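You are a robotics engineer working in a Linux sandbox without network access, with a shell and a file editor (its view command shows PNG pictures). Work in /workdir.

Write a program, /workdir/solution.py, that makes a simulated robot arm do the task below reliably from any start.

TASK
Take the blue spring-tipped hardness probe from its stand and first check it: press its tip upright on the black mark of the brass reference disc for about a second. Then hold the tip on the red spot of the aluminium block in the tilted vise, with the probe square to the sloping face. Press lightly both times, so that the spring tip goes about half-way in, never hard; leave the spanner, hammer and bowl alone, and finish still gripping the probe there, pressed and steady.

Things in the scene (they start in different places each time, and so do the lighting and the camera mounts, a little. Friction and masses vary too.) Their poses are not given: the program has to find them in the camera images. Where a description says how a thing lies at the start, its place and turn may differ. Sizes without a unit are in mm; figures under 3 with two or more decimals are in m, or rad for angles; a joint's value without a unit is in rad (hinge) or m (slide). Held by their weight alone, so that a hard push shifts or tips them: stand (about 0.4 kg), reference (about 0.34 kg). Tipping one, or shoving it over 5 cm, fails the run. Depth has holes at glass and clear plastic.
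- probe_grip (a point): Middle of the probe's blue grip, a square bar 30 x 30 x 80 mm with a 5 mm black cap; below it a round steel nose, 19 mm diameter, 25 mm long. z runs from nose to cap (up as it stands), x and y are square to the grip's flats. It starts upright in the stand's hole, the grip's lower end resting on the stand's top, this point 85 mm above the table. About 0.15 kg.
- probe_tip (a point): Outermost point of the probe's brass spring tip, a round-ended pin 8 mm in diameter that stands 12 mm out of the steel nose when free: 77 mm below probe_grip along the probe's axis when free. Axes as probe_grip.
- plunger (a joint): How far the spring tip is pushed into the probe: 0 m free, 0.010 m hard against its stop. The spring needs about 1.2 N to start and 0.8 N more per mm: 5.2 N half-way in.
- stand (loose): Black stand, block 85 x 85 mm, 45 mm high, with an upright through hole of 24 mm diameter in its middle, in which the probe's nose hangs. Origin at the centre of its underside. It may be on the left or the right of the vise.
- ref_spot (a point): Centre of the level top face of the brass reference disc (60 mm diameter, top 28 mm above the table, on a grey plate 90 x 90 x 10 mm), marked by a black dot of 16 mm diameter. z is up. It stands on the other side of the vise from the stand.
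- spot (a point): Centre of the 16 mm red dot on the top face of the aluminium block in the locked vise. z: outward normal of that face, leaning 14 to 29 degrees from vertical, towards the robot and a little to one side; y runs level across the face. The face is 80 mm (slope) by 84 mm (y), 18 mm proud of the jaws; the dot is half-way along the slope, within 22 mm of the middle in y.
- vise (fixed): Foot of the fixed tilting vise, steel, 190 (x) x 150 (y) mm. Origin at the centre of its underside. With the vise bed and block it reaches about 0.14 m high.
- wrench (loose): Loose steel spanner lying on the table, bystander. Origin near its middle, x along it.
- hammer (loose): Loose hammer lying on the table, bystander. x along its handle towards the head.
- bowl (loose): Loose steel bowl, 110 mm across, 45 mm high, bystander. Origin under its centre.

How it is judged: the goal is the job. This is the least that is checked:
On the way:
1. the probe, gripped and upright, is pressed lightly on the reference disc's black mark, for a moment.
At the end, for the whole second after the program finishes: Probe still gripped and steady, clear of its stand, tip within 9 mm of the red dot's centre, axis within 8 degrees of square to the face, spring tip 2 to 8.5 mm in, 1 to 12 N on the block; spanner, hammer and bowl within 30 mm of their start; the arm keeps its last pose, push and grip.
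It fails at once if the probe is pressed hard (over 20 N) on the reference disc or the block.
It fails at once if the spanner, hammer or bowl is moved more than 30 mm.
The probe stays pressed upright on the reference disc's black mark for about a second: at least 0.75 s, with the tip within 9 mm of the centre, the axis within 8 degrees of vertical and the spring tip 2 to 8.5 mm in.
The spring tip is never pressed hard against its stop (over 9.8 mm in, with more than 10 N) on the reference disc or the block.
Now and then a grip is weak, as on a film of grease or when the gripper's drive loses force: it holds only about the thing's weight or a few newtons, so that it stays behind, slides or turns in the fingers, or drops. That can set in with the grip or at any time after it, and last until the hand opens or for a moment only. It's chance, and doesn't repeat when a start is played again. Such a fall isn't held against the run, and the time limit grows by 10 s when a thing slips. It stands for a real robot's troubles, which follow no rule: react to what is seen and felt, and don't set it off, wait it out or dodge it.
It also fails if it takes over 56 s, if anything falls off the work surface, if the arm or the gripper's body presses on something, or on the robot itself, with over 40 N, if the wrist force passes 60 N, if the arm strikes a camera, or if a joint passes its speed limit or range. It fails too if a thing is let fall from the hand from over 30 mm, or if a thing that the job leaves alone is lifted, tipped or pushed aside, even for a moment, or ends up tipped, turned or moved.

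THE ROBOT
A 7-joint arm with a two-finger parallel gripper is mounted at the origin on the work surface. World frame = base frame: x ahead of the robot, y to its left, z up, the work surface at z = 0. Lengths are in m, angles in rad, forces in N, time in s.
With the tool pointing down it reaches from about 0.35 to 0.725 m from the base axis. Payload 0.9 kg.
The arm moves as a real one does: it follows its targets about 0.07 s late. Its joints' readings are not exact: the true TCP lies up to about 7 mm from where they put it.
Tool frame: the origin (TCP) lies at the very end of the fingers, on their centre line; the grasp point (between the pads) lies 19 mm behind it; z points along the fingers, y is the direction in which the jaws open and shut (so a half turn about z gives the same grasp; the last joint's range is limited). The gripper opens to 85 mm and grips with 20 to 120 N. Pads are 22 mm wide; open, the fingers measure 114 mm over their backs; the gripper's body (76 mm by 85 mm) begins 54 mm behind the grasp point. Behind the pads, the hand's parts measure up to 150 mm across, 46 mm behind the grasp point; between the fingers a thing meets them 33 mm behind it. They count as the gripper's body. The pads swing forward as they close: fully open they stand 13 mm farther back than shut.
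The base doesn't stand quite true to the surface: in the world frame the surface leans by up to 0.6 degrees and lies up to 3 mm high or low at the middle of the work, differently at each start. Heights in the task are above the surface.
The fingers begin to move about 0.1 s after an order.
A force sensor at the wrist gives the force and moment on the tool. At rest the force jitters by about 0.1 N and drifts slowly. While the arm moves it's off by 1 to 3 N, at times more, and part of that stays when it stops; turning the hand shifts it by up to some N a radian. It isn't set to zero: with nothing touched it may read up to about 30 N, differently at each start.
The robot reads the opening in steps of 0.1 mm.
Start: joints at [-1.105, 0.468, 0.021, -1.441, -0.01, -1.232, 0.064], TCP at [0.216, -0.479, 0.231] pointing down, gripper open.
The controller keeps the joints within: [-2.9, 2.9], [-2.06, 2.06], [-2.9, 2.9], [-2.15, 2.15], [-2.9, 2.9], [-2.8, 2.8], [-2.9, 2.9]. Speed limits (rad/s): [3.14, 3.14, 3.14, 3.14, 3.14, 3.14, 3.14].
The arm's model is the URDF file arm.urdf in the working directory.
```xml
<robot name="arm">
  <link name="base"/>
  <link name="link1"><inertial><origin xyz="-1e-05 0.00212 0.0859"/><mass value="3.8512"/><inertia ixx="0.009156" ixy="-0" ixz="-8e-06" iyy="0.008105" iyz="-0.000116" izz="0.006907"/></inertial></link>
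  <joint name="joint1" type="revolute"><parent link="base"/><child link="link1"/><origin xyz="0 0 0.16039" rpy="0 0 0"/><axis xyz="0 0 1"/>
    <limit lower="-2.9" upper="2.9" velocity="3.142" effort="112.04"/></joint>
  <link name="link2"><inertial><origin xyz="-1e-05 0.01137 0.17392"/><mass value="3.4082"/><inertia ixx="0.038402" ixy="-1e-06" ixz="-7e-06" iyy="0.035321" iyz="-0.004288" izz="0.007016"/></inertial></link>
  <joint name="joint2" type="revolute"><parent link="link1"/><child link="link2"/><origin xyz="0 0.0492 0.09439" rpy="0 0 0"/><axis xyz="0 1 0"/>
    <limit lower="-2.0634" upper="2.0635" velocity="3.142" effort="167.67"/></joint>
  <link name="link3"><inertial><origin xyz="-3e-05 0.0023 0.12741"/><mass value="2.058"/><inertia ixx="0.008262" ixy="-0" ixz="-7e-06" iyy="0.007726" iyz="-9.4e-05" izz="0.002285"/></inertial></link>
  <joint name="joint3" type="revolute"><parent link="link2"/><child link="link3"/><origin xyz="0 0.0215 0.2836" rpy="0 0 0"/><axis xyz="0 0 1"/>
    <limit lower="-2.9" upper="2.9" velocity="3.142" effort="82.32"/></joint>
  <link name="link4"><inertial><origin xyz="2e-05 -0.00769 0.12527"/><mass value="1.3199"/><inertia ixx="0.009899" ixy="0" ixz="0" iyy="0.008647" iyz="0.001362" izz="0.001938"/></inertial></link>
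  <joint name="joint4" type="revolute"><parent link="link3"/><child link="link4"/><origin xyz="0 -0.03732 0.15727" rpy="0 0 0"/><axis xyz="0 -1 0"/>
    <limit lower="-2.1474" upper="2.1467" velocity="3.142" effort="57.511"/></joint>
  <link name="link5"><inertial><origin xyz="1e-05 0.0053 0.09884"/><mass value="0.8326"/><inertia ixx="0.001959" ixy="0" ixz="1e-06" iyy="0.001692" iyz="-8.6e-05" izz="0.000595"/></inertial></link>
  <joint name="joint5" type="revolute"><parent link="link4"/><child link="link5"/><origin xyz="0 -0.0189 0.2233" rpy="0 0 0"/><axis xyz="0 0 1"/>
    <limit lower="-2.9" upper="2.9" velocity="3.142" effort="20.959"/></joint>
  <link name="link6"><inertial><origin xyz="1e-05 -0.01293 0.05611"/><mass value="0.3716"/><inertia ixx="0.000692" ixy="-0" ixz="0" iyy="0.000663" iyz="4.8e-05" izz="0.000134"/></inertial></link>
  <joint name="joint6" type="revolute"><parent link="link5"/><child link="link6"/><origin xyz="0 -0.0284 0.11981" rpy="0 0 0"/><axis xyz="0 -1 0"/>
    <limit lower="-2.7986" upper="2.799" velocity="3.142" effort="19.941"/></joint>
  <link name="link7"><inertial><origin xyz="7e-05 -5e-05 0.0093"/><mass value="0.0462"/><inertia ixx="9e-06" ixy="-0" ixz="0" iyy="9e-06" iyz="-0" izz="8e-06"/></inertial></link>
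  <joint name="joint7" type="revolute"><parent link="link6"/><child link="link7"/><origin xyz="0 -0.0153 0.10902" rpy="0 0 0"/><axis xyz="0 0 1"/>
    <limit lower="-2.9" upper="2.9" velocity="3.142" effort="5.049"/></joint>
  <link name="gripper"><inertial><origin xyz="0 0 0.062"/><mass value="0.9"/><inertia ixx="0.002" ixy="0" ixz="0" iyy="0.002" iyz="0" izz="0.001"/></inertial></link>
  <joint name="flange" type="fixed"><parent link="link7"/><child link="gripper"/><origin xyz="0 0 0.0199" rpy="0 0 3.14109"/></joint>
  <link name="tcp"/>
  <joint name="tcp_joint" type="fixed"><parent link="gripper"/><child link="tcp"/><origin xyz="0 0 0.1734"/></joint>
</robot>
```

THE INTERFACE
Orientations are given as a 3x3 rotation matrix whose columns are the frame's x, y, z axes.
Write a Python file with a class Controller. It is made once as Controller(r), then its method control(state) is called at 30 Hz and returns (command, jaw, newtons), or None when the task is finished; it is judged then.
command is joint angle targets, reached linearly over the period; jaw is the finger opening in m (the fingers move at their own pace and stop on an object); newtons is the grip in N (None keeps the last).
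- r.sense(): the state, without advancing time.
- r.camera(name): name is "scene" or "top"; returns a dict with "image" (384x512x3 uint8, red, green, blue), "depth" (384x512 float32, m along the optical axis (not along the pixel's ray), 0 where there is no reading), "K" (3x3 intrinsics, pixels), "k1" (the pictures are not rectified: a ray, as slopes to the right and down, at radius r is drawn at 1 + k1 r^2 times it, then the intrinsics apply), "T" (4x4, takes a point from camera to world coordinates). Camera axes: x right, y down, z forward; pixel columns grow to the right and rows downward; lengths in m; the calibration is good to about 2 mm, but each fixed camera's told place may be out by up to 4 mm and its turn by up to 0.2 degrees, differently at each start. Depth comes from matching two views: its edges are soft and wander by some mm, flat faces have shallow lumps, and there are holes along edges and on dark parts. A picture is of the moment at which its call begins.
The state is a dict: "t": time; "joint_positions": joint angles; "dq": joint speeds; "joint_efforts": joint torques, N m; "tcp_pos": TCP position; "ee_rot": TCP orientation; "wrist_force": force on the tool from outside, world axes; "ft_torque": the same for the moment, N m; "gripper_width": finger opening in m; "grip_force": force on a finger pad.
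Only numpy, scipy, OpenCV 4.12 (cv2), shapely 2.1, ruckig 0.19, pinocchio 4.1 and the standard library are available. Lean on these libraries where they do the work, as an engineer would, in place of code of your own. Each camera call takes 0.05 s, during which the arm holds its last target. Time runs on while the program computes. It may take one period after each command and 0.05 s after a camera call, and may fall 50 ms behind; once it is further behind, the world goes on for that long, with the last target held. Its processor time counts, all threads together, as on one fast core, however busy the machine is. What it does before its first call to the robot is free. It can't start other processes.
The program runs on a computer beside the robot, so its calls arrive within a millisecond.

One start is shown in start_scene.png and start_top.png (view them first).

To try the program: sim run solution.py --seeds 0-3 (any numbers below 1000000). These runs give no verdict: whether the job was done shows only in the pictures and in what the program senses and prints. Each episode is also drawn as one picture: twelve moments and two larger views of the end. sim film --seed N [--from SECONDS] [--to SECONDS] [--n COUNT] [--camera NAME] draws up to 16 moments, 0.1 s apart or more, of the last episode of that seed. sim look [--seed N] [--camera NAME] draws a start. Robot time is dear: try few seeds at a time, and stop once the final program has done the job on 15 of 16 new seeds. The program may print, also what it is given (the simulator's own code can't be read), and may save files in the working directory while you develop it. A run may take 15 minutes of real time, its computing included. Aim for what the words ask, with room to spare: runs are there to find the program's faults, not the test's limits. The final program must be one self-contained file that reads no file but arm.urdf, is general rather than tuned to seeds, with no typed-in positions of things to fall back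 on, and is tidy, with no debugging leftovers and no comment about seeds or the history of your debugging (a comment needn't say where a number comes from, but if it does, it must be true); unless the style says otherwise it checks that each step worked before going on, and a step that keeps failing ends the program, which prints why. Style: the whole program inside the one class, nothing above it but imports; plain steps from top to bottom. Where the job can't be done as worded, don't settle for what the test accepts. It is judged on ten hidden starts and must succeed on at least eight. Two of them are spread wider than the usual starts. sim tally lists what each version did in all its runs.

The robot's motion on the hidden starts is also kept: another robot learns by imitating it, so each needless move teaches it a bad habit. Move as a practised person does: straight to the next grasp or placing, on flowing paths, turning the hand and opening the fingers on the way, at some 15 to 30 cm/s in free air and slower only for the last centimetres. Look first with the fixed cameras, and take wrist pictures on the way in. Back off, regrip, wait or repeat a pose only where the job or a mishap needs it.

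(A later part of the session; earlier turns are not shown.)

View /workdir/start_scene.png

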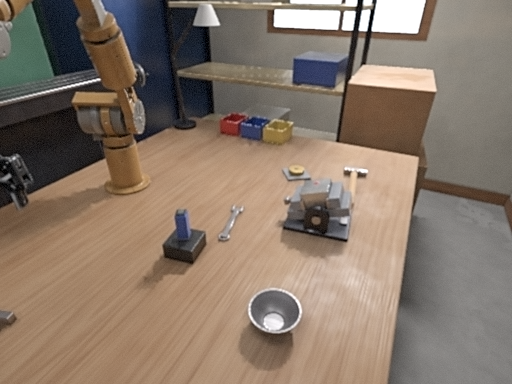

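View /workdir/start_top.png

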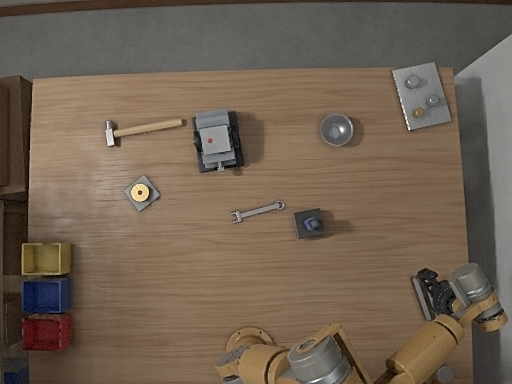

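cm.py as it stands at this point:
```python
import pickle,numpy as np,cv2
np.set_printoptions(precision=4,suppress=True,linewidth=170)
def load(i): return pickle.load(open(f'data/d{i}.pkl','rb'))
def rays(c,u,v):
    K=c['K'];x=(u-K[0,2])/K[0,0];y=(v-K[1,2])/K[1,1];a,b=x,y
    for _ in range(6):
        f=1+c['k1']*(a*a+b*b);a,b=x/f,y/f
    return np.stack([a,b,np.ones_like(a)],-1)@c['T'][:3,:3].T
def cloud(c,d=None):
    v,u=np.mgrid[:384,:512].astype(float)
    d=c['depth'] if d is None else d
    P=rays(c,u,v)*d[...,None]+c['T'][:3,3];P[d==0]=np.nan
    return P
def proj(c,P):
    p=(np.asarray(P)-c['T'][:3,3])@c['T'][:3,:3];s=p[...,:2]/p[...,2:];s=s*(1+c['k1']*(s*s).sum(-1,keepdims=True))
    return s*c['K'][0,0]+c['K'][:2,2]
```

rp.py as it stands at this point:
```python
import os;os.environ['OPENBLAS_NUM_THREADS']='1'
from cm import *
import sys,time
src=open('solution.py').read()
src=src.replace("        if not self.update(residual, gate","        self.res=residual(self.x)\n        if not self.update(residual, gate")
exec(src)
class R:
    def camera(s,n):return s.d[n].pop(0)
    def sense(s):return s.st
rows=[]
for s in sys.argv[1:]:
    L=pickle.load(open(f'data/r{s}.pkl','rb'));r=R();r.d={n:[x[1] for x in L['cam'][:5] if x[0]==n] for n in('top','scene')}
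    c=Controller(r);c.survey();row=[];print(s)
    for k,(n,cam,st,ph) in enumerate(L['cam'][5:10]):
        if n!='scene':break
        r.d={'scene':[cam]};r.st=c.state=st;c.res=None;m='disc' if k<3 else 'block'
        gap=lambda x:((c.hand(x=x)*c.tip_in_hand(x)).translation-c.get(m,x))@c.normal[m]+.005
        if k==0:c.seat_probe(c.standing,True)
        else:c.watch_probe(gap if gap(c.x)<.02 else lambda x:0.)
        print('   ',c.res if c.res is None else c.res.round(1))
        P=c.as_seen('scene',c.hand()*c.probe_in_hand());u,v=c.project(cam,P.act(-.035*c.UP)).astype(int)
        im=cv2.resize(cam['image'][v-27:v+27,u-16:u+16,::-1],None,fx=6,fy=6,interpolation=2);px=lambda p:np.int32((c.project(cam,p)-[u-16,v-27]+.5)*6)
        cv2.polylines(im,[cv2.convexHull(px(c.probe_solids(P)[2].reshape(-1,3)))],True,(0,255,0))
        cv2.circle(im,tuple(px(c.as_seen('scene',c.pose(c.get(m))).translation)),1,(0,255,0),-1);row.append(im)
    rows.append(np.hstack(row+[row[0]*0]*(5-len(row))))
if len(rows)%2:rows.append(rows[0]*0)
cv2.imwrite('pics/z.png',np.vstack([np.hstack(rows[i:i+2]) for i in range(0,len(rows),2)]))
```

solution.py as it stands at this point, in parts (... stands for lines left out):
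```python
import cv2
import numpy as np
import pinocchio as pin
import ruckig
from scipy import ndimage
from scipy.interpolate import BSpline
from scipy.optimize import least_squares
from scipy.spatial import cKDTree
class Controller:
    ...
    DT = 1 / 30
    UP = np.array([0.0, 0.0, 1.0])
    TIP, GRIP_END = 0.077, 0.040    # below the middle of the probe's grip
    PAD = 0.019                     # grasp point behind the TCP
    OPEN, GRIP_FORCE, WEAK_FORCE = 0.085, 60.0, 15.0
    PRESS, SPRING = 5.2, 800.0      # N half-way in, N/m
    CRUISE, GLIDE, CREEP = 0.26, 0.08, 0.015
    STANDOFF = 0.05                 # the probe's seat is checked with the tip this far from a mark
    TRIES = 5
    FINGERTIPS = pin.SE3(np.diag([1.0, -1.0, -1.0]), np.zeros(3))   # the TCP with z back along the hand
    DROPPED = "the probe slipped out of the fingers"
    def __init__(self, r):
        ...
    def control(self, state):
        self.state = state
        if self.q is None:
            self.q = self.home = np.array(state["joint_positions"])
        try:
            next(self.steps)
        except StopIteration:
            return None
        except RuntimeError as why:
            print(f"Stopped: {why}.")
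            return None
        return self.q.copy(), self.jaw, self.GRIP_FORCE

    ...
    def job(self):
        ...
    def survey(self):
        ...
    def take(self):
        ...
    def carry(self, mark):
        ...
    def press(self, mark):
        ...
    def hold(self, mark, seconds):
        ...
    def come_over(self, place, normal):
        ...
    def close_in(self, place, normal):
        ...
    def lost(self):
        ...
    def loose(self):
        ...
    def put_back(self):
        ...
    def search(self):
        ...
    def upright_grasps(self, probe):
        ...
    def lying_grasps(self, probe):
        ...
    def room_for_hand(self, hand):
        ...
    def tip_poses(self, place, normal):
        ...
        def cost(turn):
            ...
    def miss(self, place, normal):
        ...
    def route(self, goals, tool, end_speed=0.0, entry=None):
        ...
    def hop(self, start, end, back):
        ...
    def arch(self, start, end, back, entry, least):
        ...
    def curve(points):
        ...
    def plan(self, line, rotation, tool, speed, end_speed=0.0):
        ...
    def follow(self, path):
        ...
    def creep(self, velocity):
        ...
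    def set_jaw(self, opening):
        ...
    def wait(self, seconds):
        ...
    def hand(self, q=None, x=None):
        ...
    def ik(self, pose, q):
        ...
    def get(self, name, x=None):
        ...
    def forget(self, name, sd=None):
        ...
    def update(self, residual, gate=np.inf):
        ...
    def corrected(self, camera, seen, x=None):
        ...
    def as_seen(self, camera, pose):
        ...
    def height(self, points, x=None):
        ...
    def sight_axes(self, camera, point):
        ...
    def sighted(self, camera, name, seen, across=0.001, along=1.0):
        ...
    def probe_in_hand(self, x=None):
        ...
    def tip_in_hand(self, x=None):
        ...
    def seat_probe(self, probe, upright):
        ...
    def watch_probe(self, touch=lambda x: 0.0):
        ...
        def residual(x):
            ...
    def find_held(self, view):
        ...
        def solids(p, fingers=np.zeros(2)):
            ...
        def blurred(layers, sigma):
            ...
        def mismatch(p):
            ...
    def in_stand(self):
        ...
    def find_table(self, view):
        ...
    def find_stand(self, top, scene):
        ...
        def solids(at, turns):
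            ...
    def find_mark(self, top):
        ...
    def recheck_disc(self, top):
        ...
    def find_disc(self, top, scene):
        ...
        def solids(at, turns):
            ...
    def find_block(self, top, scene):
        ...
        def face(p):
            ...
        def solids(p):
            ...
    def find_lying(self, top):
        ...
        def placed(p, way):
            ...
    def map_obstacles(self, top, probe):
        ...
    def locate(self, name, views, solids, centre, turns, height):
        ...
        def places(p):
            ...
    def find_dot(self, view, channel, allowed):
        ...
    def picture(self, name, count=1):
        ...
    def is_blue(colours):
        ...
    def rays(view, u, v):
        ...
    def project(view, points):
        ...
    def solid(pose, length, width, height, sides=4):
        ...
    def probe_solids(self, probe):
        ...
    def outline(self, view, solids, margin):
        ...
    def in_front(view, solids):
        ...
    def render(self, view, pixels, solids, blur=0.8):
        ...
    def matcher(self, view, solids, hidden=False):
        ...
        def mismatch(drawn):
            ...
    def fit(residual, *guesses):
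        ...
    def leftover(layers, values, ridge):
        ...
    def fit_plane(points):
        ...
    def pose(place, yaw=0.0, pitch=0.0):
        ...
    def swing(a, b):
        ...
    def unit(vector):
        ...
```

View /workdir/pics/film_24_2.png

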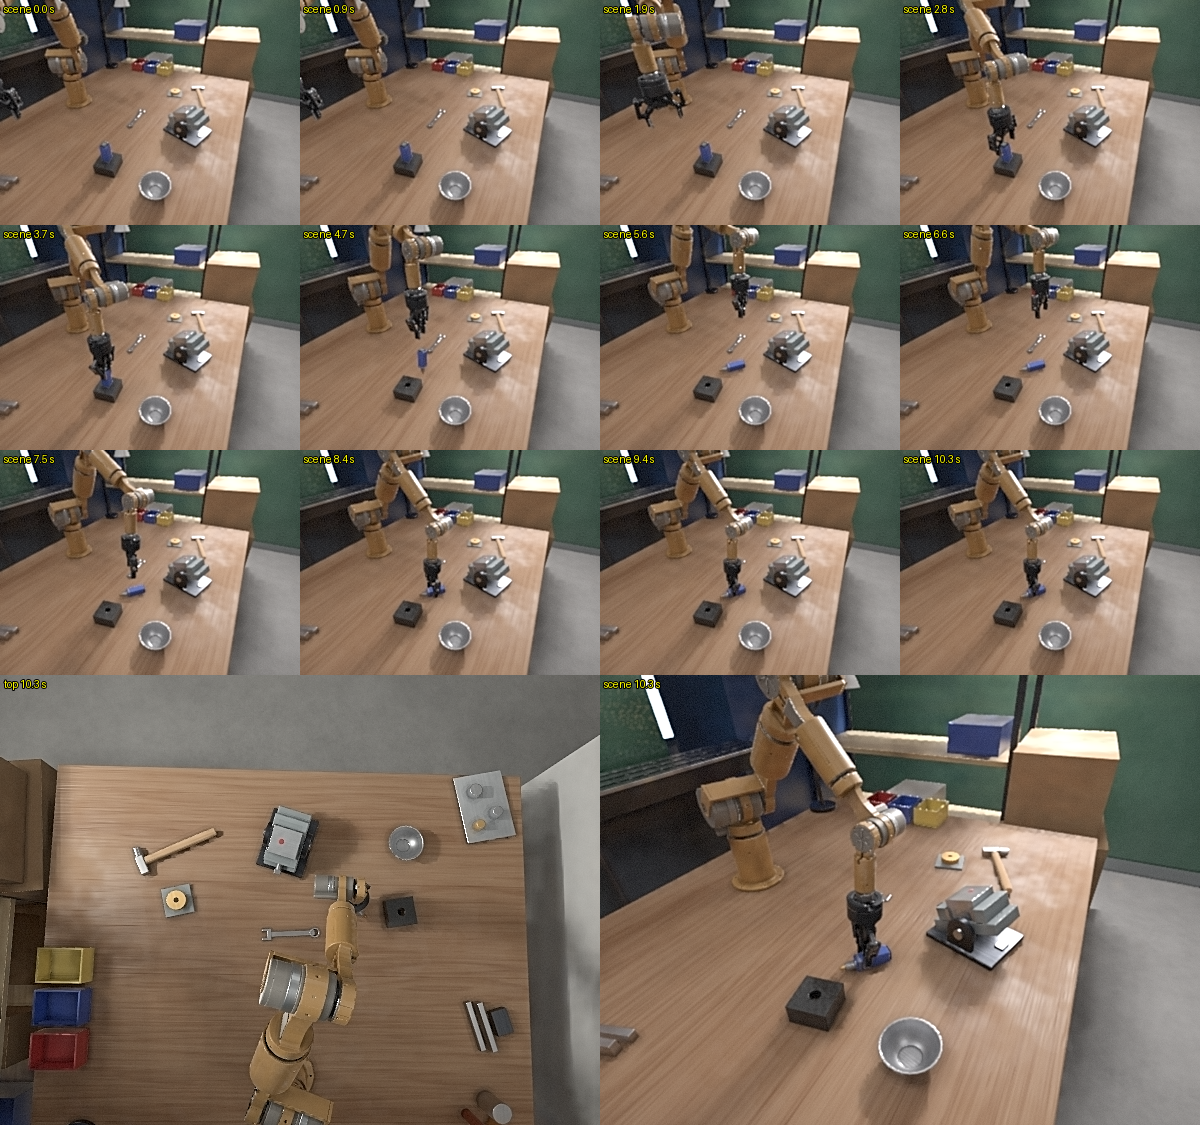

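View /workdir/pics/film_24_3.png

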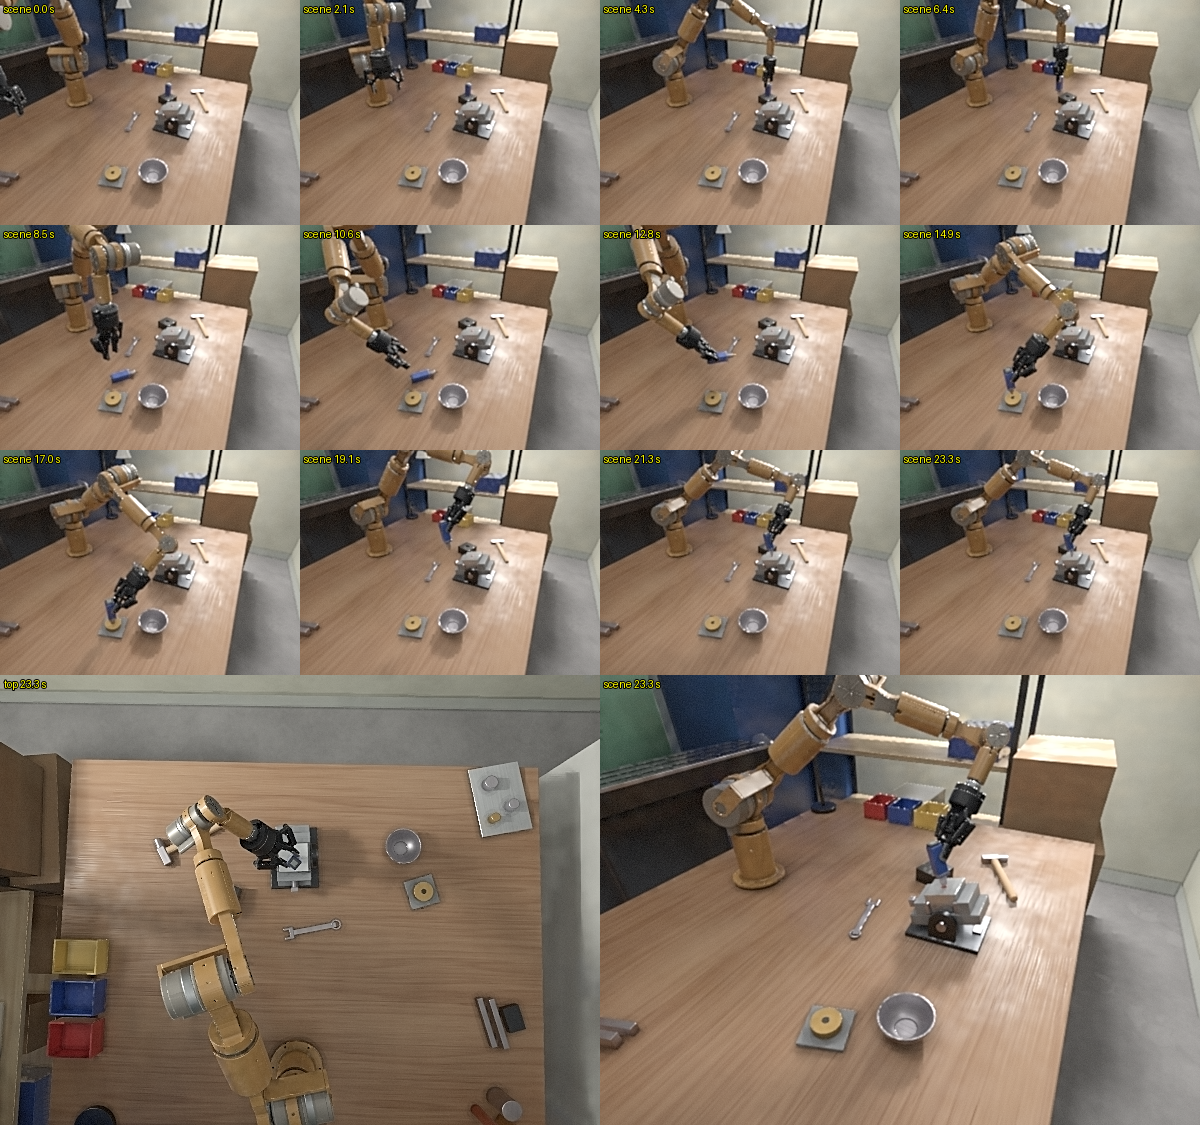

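```bash
cd /workdir; cat > mc.py <<'E'
import os;os.environ['OPENBLAS_NUM_THREADS']='1'
from cm import *
import sys,time,collections
src=open('solution.py').read()
src=src.replace("                return None\n            path.append","                WHY['lim%d'%(np.argmax(abs(q)-self.model.upperPositionLimit)+1) if np.any(abs(q) > self.model.upperPositionLimit - 0.05) else 'room' if not self.room_for_hand(pose) else 'reach' if q[3]>-.35 else 'speed']+=1\n                return None\n            path.append")
WHY=collections.Counter();exec(src)
class R:
    def __init__(s,d):s.d=d
    def camera(s,n):return s.d[n].pop(0)
def run(i):
  rng=np.random.default_rng(i);res=collections.Counter()
  c=Controller(R(load(i)));home=load(i)['st']['joint_positions'];c.survey();x0=c.x.copy();ob0=c.obstacles.copy();n0=c.normal['block']
  def go(p):
      global TT,MV
      assert p,'close';Q=np.array([c.q]+[a for a,_ in p]);MV=max(MV,abs(np.diff(Q,axis=0)).max()*30);c.q,c.speed=p[-1];c.state={'joint_positions':c.q};TT+=len(p)/30
  for k in range(25):
    global TT,MV
    TT=MV=0;c.x=x0.copy();c.q=home;c.holding=False;c.speed=0;c.obstacles=ob0.copy();t=time.time()
    if sys.argv[1]=='wide':
        s=rng.choice([-1,1])
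        while 1:
            new={'block':np.array([rng.uniform(.48,.73),rng.uniform(-.15,.15)]),'stand':np.array([rng.uniform(.33,.66),s*rng.uniform(.12,.48)]),'disc':np.array([rng.uniform(.33,.66),-s*rng.uniform(.12,.48)])}
            if all(.36<np.linalg.norm(new[m])<.725 and np.linalg.norm(new[m]-new['block'])>.17 for m in('stand','disc')):break
        for m in new:
            c.obstacles[np.linalg.norm(ob0[:,:2]-c.get(m)[:2],axis=1)<(.14 if m=='block' else .07),:2]+=new[m]-c.get(m)[:2];c.get(m)[:2]=new[m]
        c.obstacle_tree=cKDTree(c.obstacles[:,:2]);P=c.pose(c.get('stand'),rng.uniform(0,7));G=c.upright_grasps(P);c.normal['block']=c.pose([0,0,0],rng.uniform(-.5,.5),-rng.uniform(.24,.51)).rotation[:,2].copy()
    else:
        go(c.route(c.upright_grasps(c.standing),c.FINGERTIPS))
        while 1:
            f=rng.uniform();p=c.get('stand')*f+c.get('disc')*(1-f);h=p.copy();p=p+rng.normal(0,.06,3);p[2]=.015;P=c.pose(p,rng.uniform(0,7),-np.pi/2)
            if min(c.obstacle_tree.query(P.act(z*c.UP)[:2])[0] for z in(-.06,-.03,0,.04))>.025:break
        H=c.hand(c.q);h[2]=.25
        for f in np.linspace(0,1,20):c.q=c.ik(pin.SE3(H.rotation,H.translation*(1-f)+h*f),c.q)
        G=c.lying_grasps(P);TT=0
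    st='grasp';WHY.clear()
    try:
        go(c.route(G,c.FINGERTIPS));c.holding=True;seat=c.hand().inverse()*P;c.get('seat')[:]=[*seat.translation[::2],np.arctan2(*-seat.rotation[::2,2])]
        for st in('disc','block'):
            WHY.clear();n=c.normal[st];tip=c.tip_in_hand();go(c.route(c.tip_poses(c.get(st),n),tip,.08));now=c.hand()*tip
            go(c.plan(c.hop(now.translation,c.get(st)-.005*n,n),now.rotation,tip,.08))
        res['ok']+=1
        if TT>17 or (MV>1.7 and sys.argv[1]=='wide'):print('slow/fast',round(TT,1),MV.round(1))
    except (RuntimeError,AssertionError) as e:
        res[st]+=1;print(i,st,str(e)[:6],P.translation[:2],P.rotation[:2,2],c.get('disc')[:2],np.degrees(c.get('seat')[2]).round(),dict(WHY),round(time.time()-t,1))
  return res
import multiprocessing as mp
print(sum(mp.Pool(4).map(run,range(8)),collections.Counter()))
E
python -u mc.py wide; python -u mc.py lie
```

```text
2 block close [ 0.3628 -0.2822] [0. 0.] [0.4912 0.3433] 0.0 {'lim4': 1} 0.0
3 block the ha [0.3675 0.2608] [0. 0.] [ 0.5005 -0.275 ] -0.0 {'lim4': 39, 'lim7': 9} 0.6
1 disc close [ 0.4034 -0.3223] [0. 0.] [0.458 0.405] 0.0 {'lim7': 1} 0.0
1 grasp the ha [0.3452 0.1829] [0. 0.] [ 0.3933 -0.3133] 0.0 {'lim4': 7, 'lim7': 1} 0.1
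3 block close [ 0.4587 -0.3744] [0. 0.] [0.3591 0.1808] 0.0 {'lim4': 1} 0.0
4 block close [ 0.5843 -0.1887] [0. 0.] [0.4818 0.2503] 0.0 {'lim4': 1} 0.0
slow/fast 10.4 1.9
6 block close [0.6283 0.3211] [0. 0.] [ 0.5822 -0.202 ] 0.0 {'lim4': 1} 0.0
slow/fast 11.8 1.8
5 disc close [ 0.4343 -0.2979] [0. 0.] [0.3466 0.1355] 0.0 {'lim4': 1} 0.0
5 block close [ 0.4919 -0.3353] [0. 0.] [0.5708 0.3089] 0.0 {'lim4': 1} 0.0
7 disc close [0.3383 0.254 ] [-0.  0.] [ 0.34   -0.1642] -0.0 {'lim4': 1} 0.0
4 disc close [ 0.3708 -0.3441] [0. 0.] [0.415  0.4428] 0.0 {'lim7': 5} 0.1
slow/fast 9.3 1.8
4 grasp the ha [ 0.3311 -0.1552] [0. 0.] [0.4088 0.2402] 0.0 {'lim4': 6, 'lim7': 2} 0.1
4 block close [ 0.3771 -0.3031] [0. 0.] [0.6116 0.2489] 0.0 {'lim4': 1} 0.0
6 block the ha [ 0.3902 -0.1381] [0. 0.] [0.4605 0.374 ] 0.0 {'lim4': 42, 'lim7': 6} 0.5
7 block the ha [ 0.4189 -0.2303] [0. 0.] [0.6048 0.3432] 0.0 {'lim4': 36, 'lim7': 12} 0.5
7 block the ha [0.3407 0.233 ] [0. 0.] [ 0.433  -0.3791] 0.0 {'lim4': 34, 'speed': 14} 0.5
Counter({'ok': 184, 'block': 10, 'disc': 4, 'grasp': 2})
0 block the ha [0.5047 0.1244] [ 0.9833 -0.1818] [0.5458 0.2113] -70.0 {'lim4': 23, 'lim7': 20, 'reach': 2, 'speed': 3} 0.4
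0 grasp the ha [ 0.5149 -0.0971] [-0.8645  0.5026] [0.5458 0.2113] 0.0 {} 0.0
0 block close [ 0.4575 -0.0656] [ 0.9686 -0.2487] [0.5458 0.2113] -70.0 {'lim7': 3, 'lim4': 2} 0.2
0 grasp the ha [ 0.5532 -0.1096] [-0.8271  0.562 ] [0.5458 0.2113] 0.0 {} 0.0
3 grasp the ha [ 0.3924 -0.0352] [-0.9292 -0.3697] [ 0.5411 -0.3768] 0.0 {'lim4': 48} 0.3
2 block close [ 0.444  -0.2083] [-0.9571 -0.2899] [0.5213 0.3468] -45.0 {'lim4': 1, 'lim7': 1} 0.2
2 block close [0.4725 0.1974] [ 0.4843 -0.8749] [0.5213 0.3468] -45.0 {'lim7': 1} 0.0
0 block the ha [0.4624 0.1044] [ 0.9851 -0.172 ] [0.5458 0.2113] -57.0 {'lim4': 24, 'lim7': 22, 'reach': 2} 0.4
2 block close [0.5352 0.1762] [-0.2736 -0.9618] [0.5213 0.3468] -45.0 {'lim7': 1} 0.1
3 block close [0.4215 0.1372] [-0.9319 -0.3627] [ 0.5411 -0.3768] 85.0 {'reach': 1} 0.4
0 block the ha [ 0.3423 -0.0025] [0.9817 0.1904] [0.5458 0.2113] -45.0 {'lim4': 28, 'lim7': 20} 0.4
1 grasp the ha [ 0.5137 -0.059 ] [ 0.8911 -0.4539] [0.5473 0.3761] 0.0 {} 0.0
0 grasp the ha [ 0.3768 -0.1472] [-0.5303  0.8478] [0.5458 0.2113] 0.0 {'lim4': 48} 0.3
0 disc the ha [0.4505 0.0327] [0.6379 0.7701] [0.5458 0.2113] -85.0 {'speed': 18, 'lim4': 4, 'reach': 6} 0.2
0 grasp the ha [ 0.5481 -0.1047] [-0.8702  0.4927] [0.5458 0.2113] 0.0 {} 0.0
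0 block close [0.4646 0.1081] [-0.3513 -0.9362] [0.5458 0.2113] -45.0 {'lim4': 12, 'lim7': 1} 0.2
0 block the ha [0.3821 0.0526] [ 0.7936 -0.6085] [0.5458 0.2113] -45.0 {'lim4': 28, 'lim7': 20} 0.3
2 block close [ 0.571 -0.176] [0.989  0.1476] [0.5213 0.3468] -57.0 {'lim4': 11, 'lim7': 3, 'speed': 3, 'reach': 2} 0.3
0 grasp the ha [0.4526 0.0101] [0.4132 0.9106] [0.5458 0.2113] 0.0 {} 0.0
4 grasp the ha [0.5227 0.0264] [0.7863 0.6178] [0.5232 0.2145] 0.0 {} 0.0
1 grasp the ha [ 0.6105 -0.1221] [ 0.9045 -0.4265] [0.5473 0.3761] 0.0 {} 0.0
4 grasp the ha [ 0.5654 -0.1899] [-0.857   0.5153] [0.5232 0.2145] 0.0 {} 0.0
0 block close [0.4198 0.0154] [-0.1748 -0.9846] [0.5458 0.2113] -45.0 {'lim7': 16, 'lim4': 18, 'reach': 3} 0.3
4 grasp the ha [ 0.6659 -0.1975] [-0.9902 -0.1399] [0.5232 0.2145] 0.0 {} 0.0
5 grasp the ha [ 0.3865 -0.1602] [-0.9296 -0.3686] [0.5775 0.2651] 0.0 {} 0.0
6 block close [ 0.5562 -0.0332] [-0.0079  1.    ] [ 0.445 -0.231] -45.0 {'lim7': 1} 0.1
4 block close [0.5473 0.078 ] [-0.987   0.1605] [0.5232 0.2145] 70.0 {'reach': 1} 0.3
6 block close [0.4871 0.0741] [-0.9454  0.3258] [ 0.445 -0.231] 85.0 {'lim6': 11, 'reach': 5, 'speed': 1} 0.4
6 block close [0.5243 0.0123] [-0.6555 -0.7552] [ 0.445 -0.231] -45.0 {'lim7': 5} 0.1
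4 grasp the ha [ 0.7065 -0.1946] [-0.9493 -0.3144] [0.5232 0.2145] 0.0 {} 0.0
4 grasp the ha [ 0.6143 -0.1939] [-0.9137  0.4063] [0.5232 0.2145] 0.0 {} 0.0
4 grasp the ha [ 0.6541 -0.2132] [ 0.9752 -0.2211] [0.5232 0.2145] 0.0 {} 0.0
7 grasp the ha [ 0.3707 -0.0514] [-0.8024 -0.5968] [ 0.5189 -0.3463] 0.0 {'lim4': 47, 'speed': 1} 0.3
4 disc the ha [0.6097 0.0714] [-0.9997 -0.0228] [0.5232 0.2145] -57.0 {'speed': 40, 'lim4': 5, 'lim5': 3} 0.4
6 block close [ 0.3976 -0.1046] [-0.7329 -0.6803] [ 0.445 -0.231] -85.0 {'reach': 10, 'lim6': 7} 0.5
4 grasp the ha [ 0.5897 -0.2336] [-0.9998  0.0183] [0.5232 0.2145] 0.0 {} 0.0
7 grasp the ha [ 0.5593 -0.2858] [ 0.8181 -0.5751] [ 0.5189 -0.3463] 0.0 {} 0.0
6 block close [0.4737 0.2822] [ 0.6157 -0.788 ] [ 0.445 -0.231] -45.0 {'lim7': 18, 'lim4': 13} 0.3
7 grasp the ha [0.3739 0.0066] [-0.4964 -0.8681] [ 0.5189 -0.3463] 0.0 {'speed': 2, 'lim4': 46} 0.3
7 grasp the ha [ 0.3627 -0.1991] [-0.9332  0.3594] [ 0.5189 -0.3463] 0.0 {'lim4': 47, 'lim7': 1} 0.3
7 block close [ 0.4487 -0.0411] [-0.9647 -0.2633] [ 0.5189 -0.3463] 85.0 {'reach': 14, 'speed': 1} 0.4
6 disc the ha [ 0.4381 -0.033 ] [-0.1355  0.9908] [ 0.445 -0.231] -45.0 {'lim4': 48} 0.1
5 grasp the ha [0.6393 0.2923] [-0.3845  0.9231] [0.5775 0.2651] 0.0 {} 0.0
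7 block close [0.3846 0.0466] [ 0.7438 -0.6684] [ 0.5189 -0.3463] -45.0 {'speed': 9, 'lim4': 1, 'lim7': 1} 0.1
6 grasp the ha [0.3749 0.1067] [-0.9149 -0.4036] [ 0.445 -0.231] 0.0 {'lim4': 48} 0.3
6 disc close [0.3972 0.1559] [ 0.9416 -0.3368] [ 0.445 -0.231] -45.0 {'lim4': 2, 'speed': 2} 0.1
7 disc close [ 0.3669 -0.1799] [-0.9381 -0.3464] [ 0.5189 -0.3463] -85.0 {'reach': 1} 0.4
6 grasp the ha [0.318  0.1172] [-0.8983 -0.4393] [ 0.445 -0.231] 0.0 {'lim4': 48} 0.3
7 block close [ 0.4957 -0.0045] [ 0.9995 -0.0302] [ 0.5189 -0.3463] -57.0 {'lim4': 6, 'speed': 2, 'lim7': 1} 0.1
6 block close [0.4748 0.2372] [-0.8384  0.5451] [ 0.445 -0.231] -45.0 {'lim7': 1} 0.1
7 grasp the ha [ 0.4155 -0.0112] [-0.9845 -0.1752] [ 0.5189 -0.3463] 0.0 {'lim4': 42, 'lim7': 2} 0.3
7 grasp the ha [ 0.5859 -0.3155] [ 0.1851 -0.9827] [ 0.5189 -0.3463] 0.0 {} 0.0
5 grasp the ha [0.3818 0.0423] [-0.833  -0.5533] [0.5775 0.2651] 0.0 {'lim4': 48} 0.4
6 block close [0.4694 0.2095] [ 0.1766 -0.9843] [ 0.445 -0.231] -45.0 {'lim7': 7, 'lim4': 2} 0.1
6 block close [0.4643 0.2528] [-0.9602 -0.2792] [ 0.445 -0.231] 70.0 {'reach': 10, 'lim6': 2, 'speed': 1} 0.3
6 block close [0.5984 0.2331] [0.8132 0.582 ] [ 0.445 -0.231] -70.0 {'lim7': 4, 'lim4': 12, 'reach': 1} 0.3
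6 block close [0.367  0.2606] [0.8698 0.4933] [ 0.445 -0.231] -45.0 {'lim4': 7, 'lim7': 2} 0.1
Counter({'ok': 143, 'block': 26, 'grasp': 26, 'disc': 5})
```

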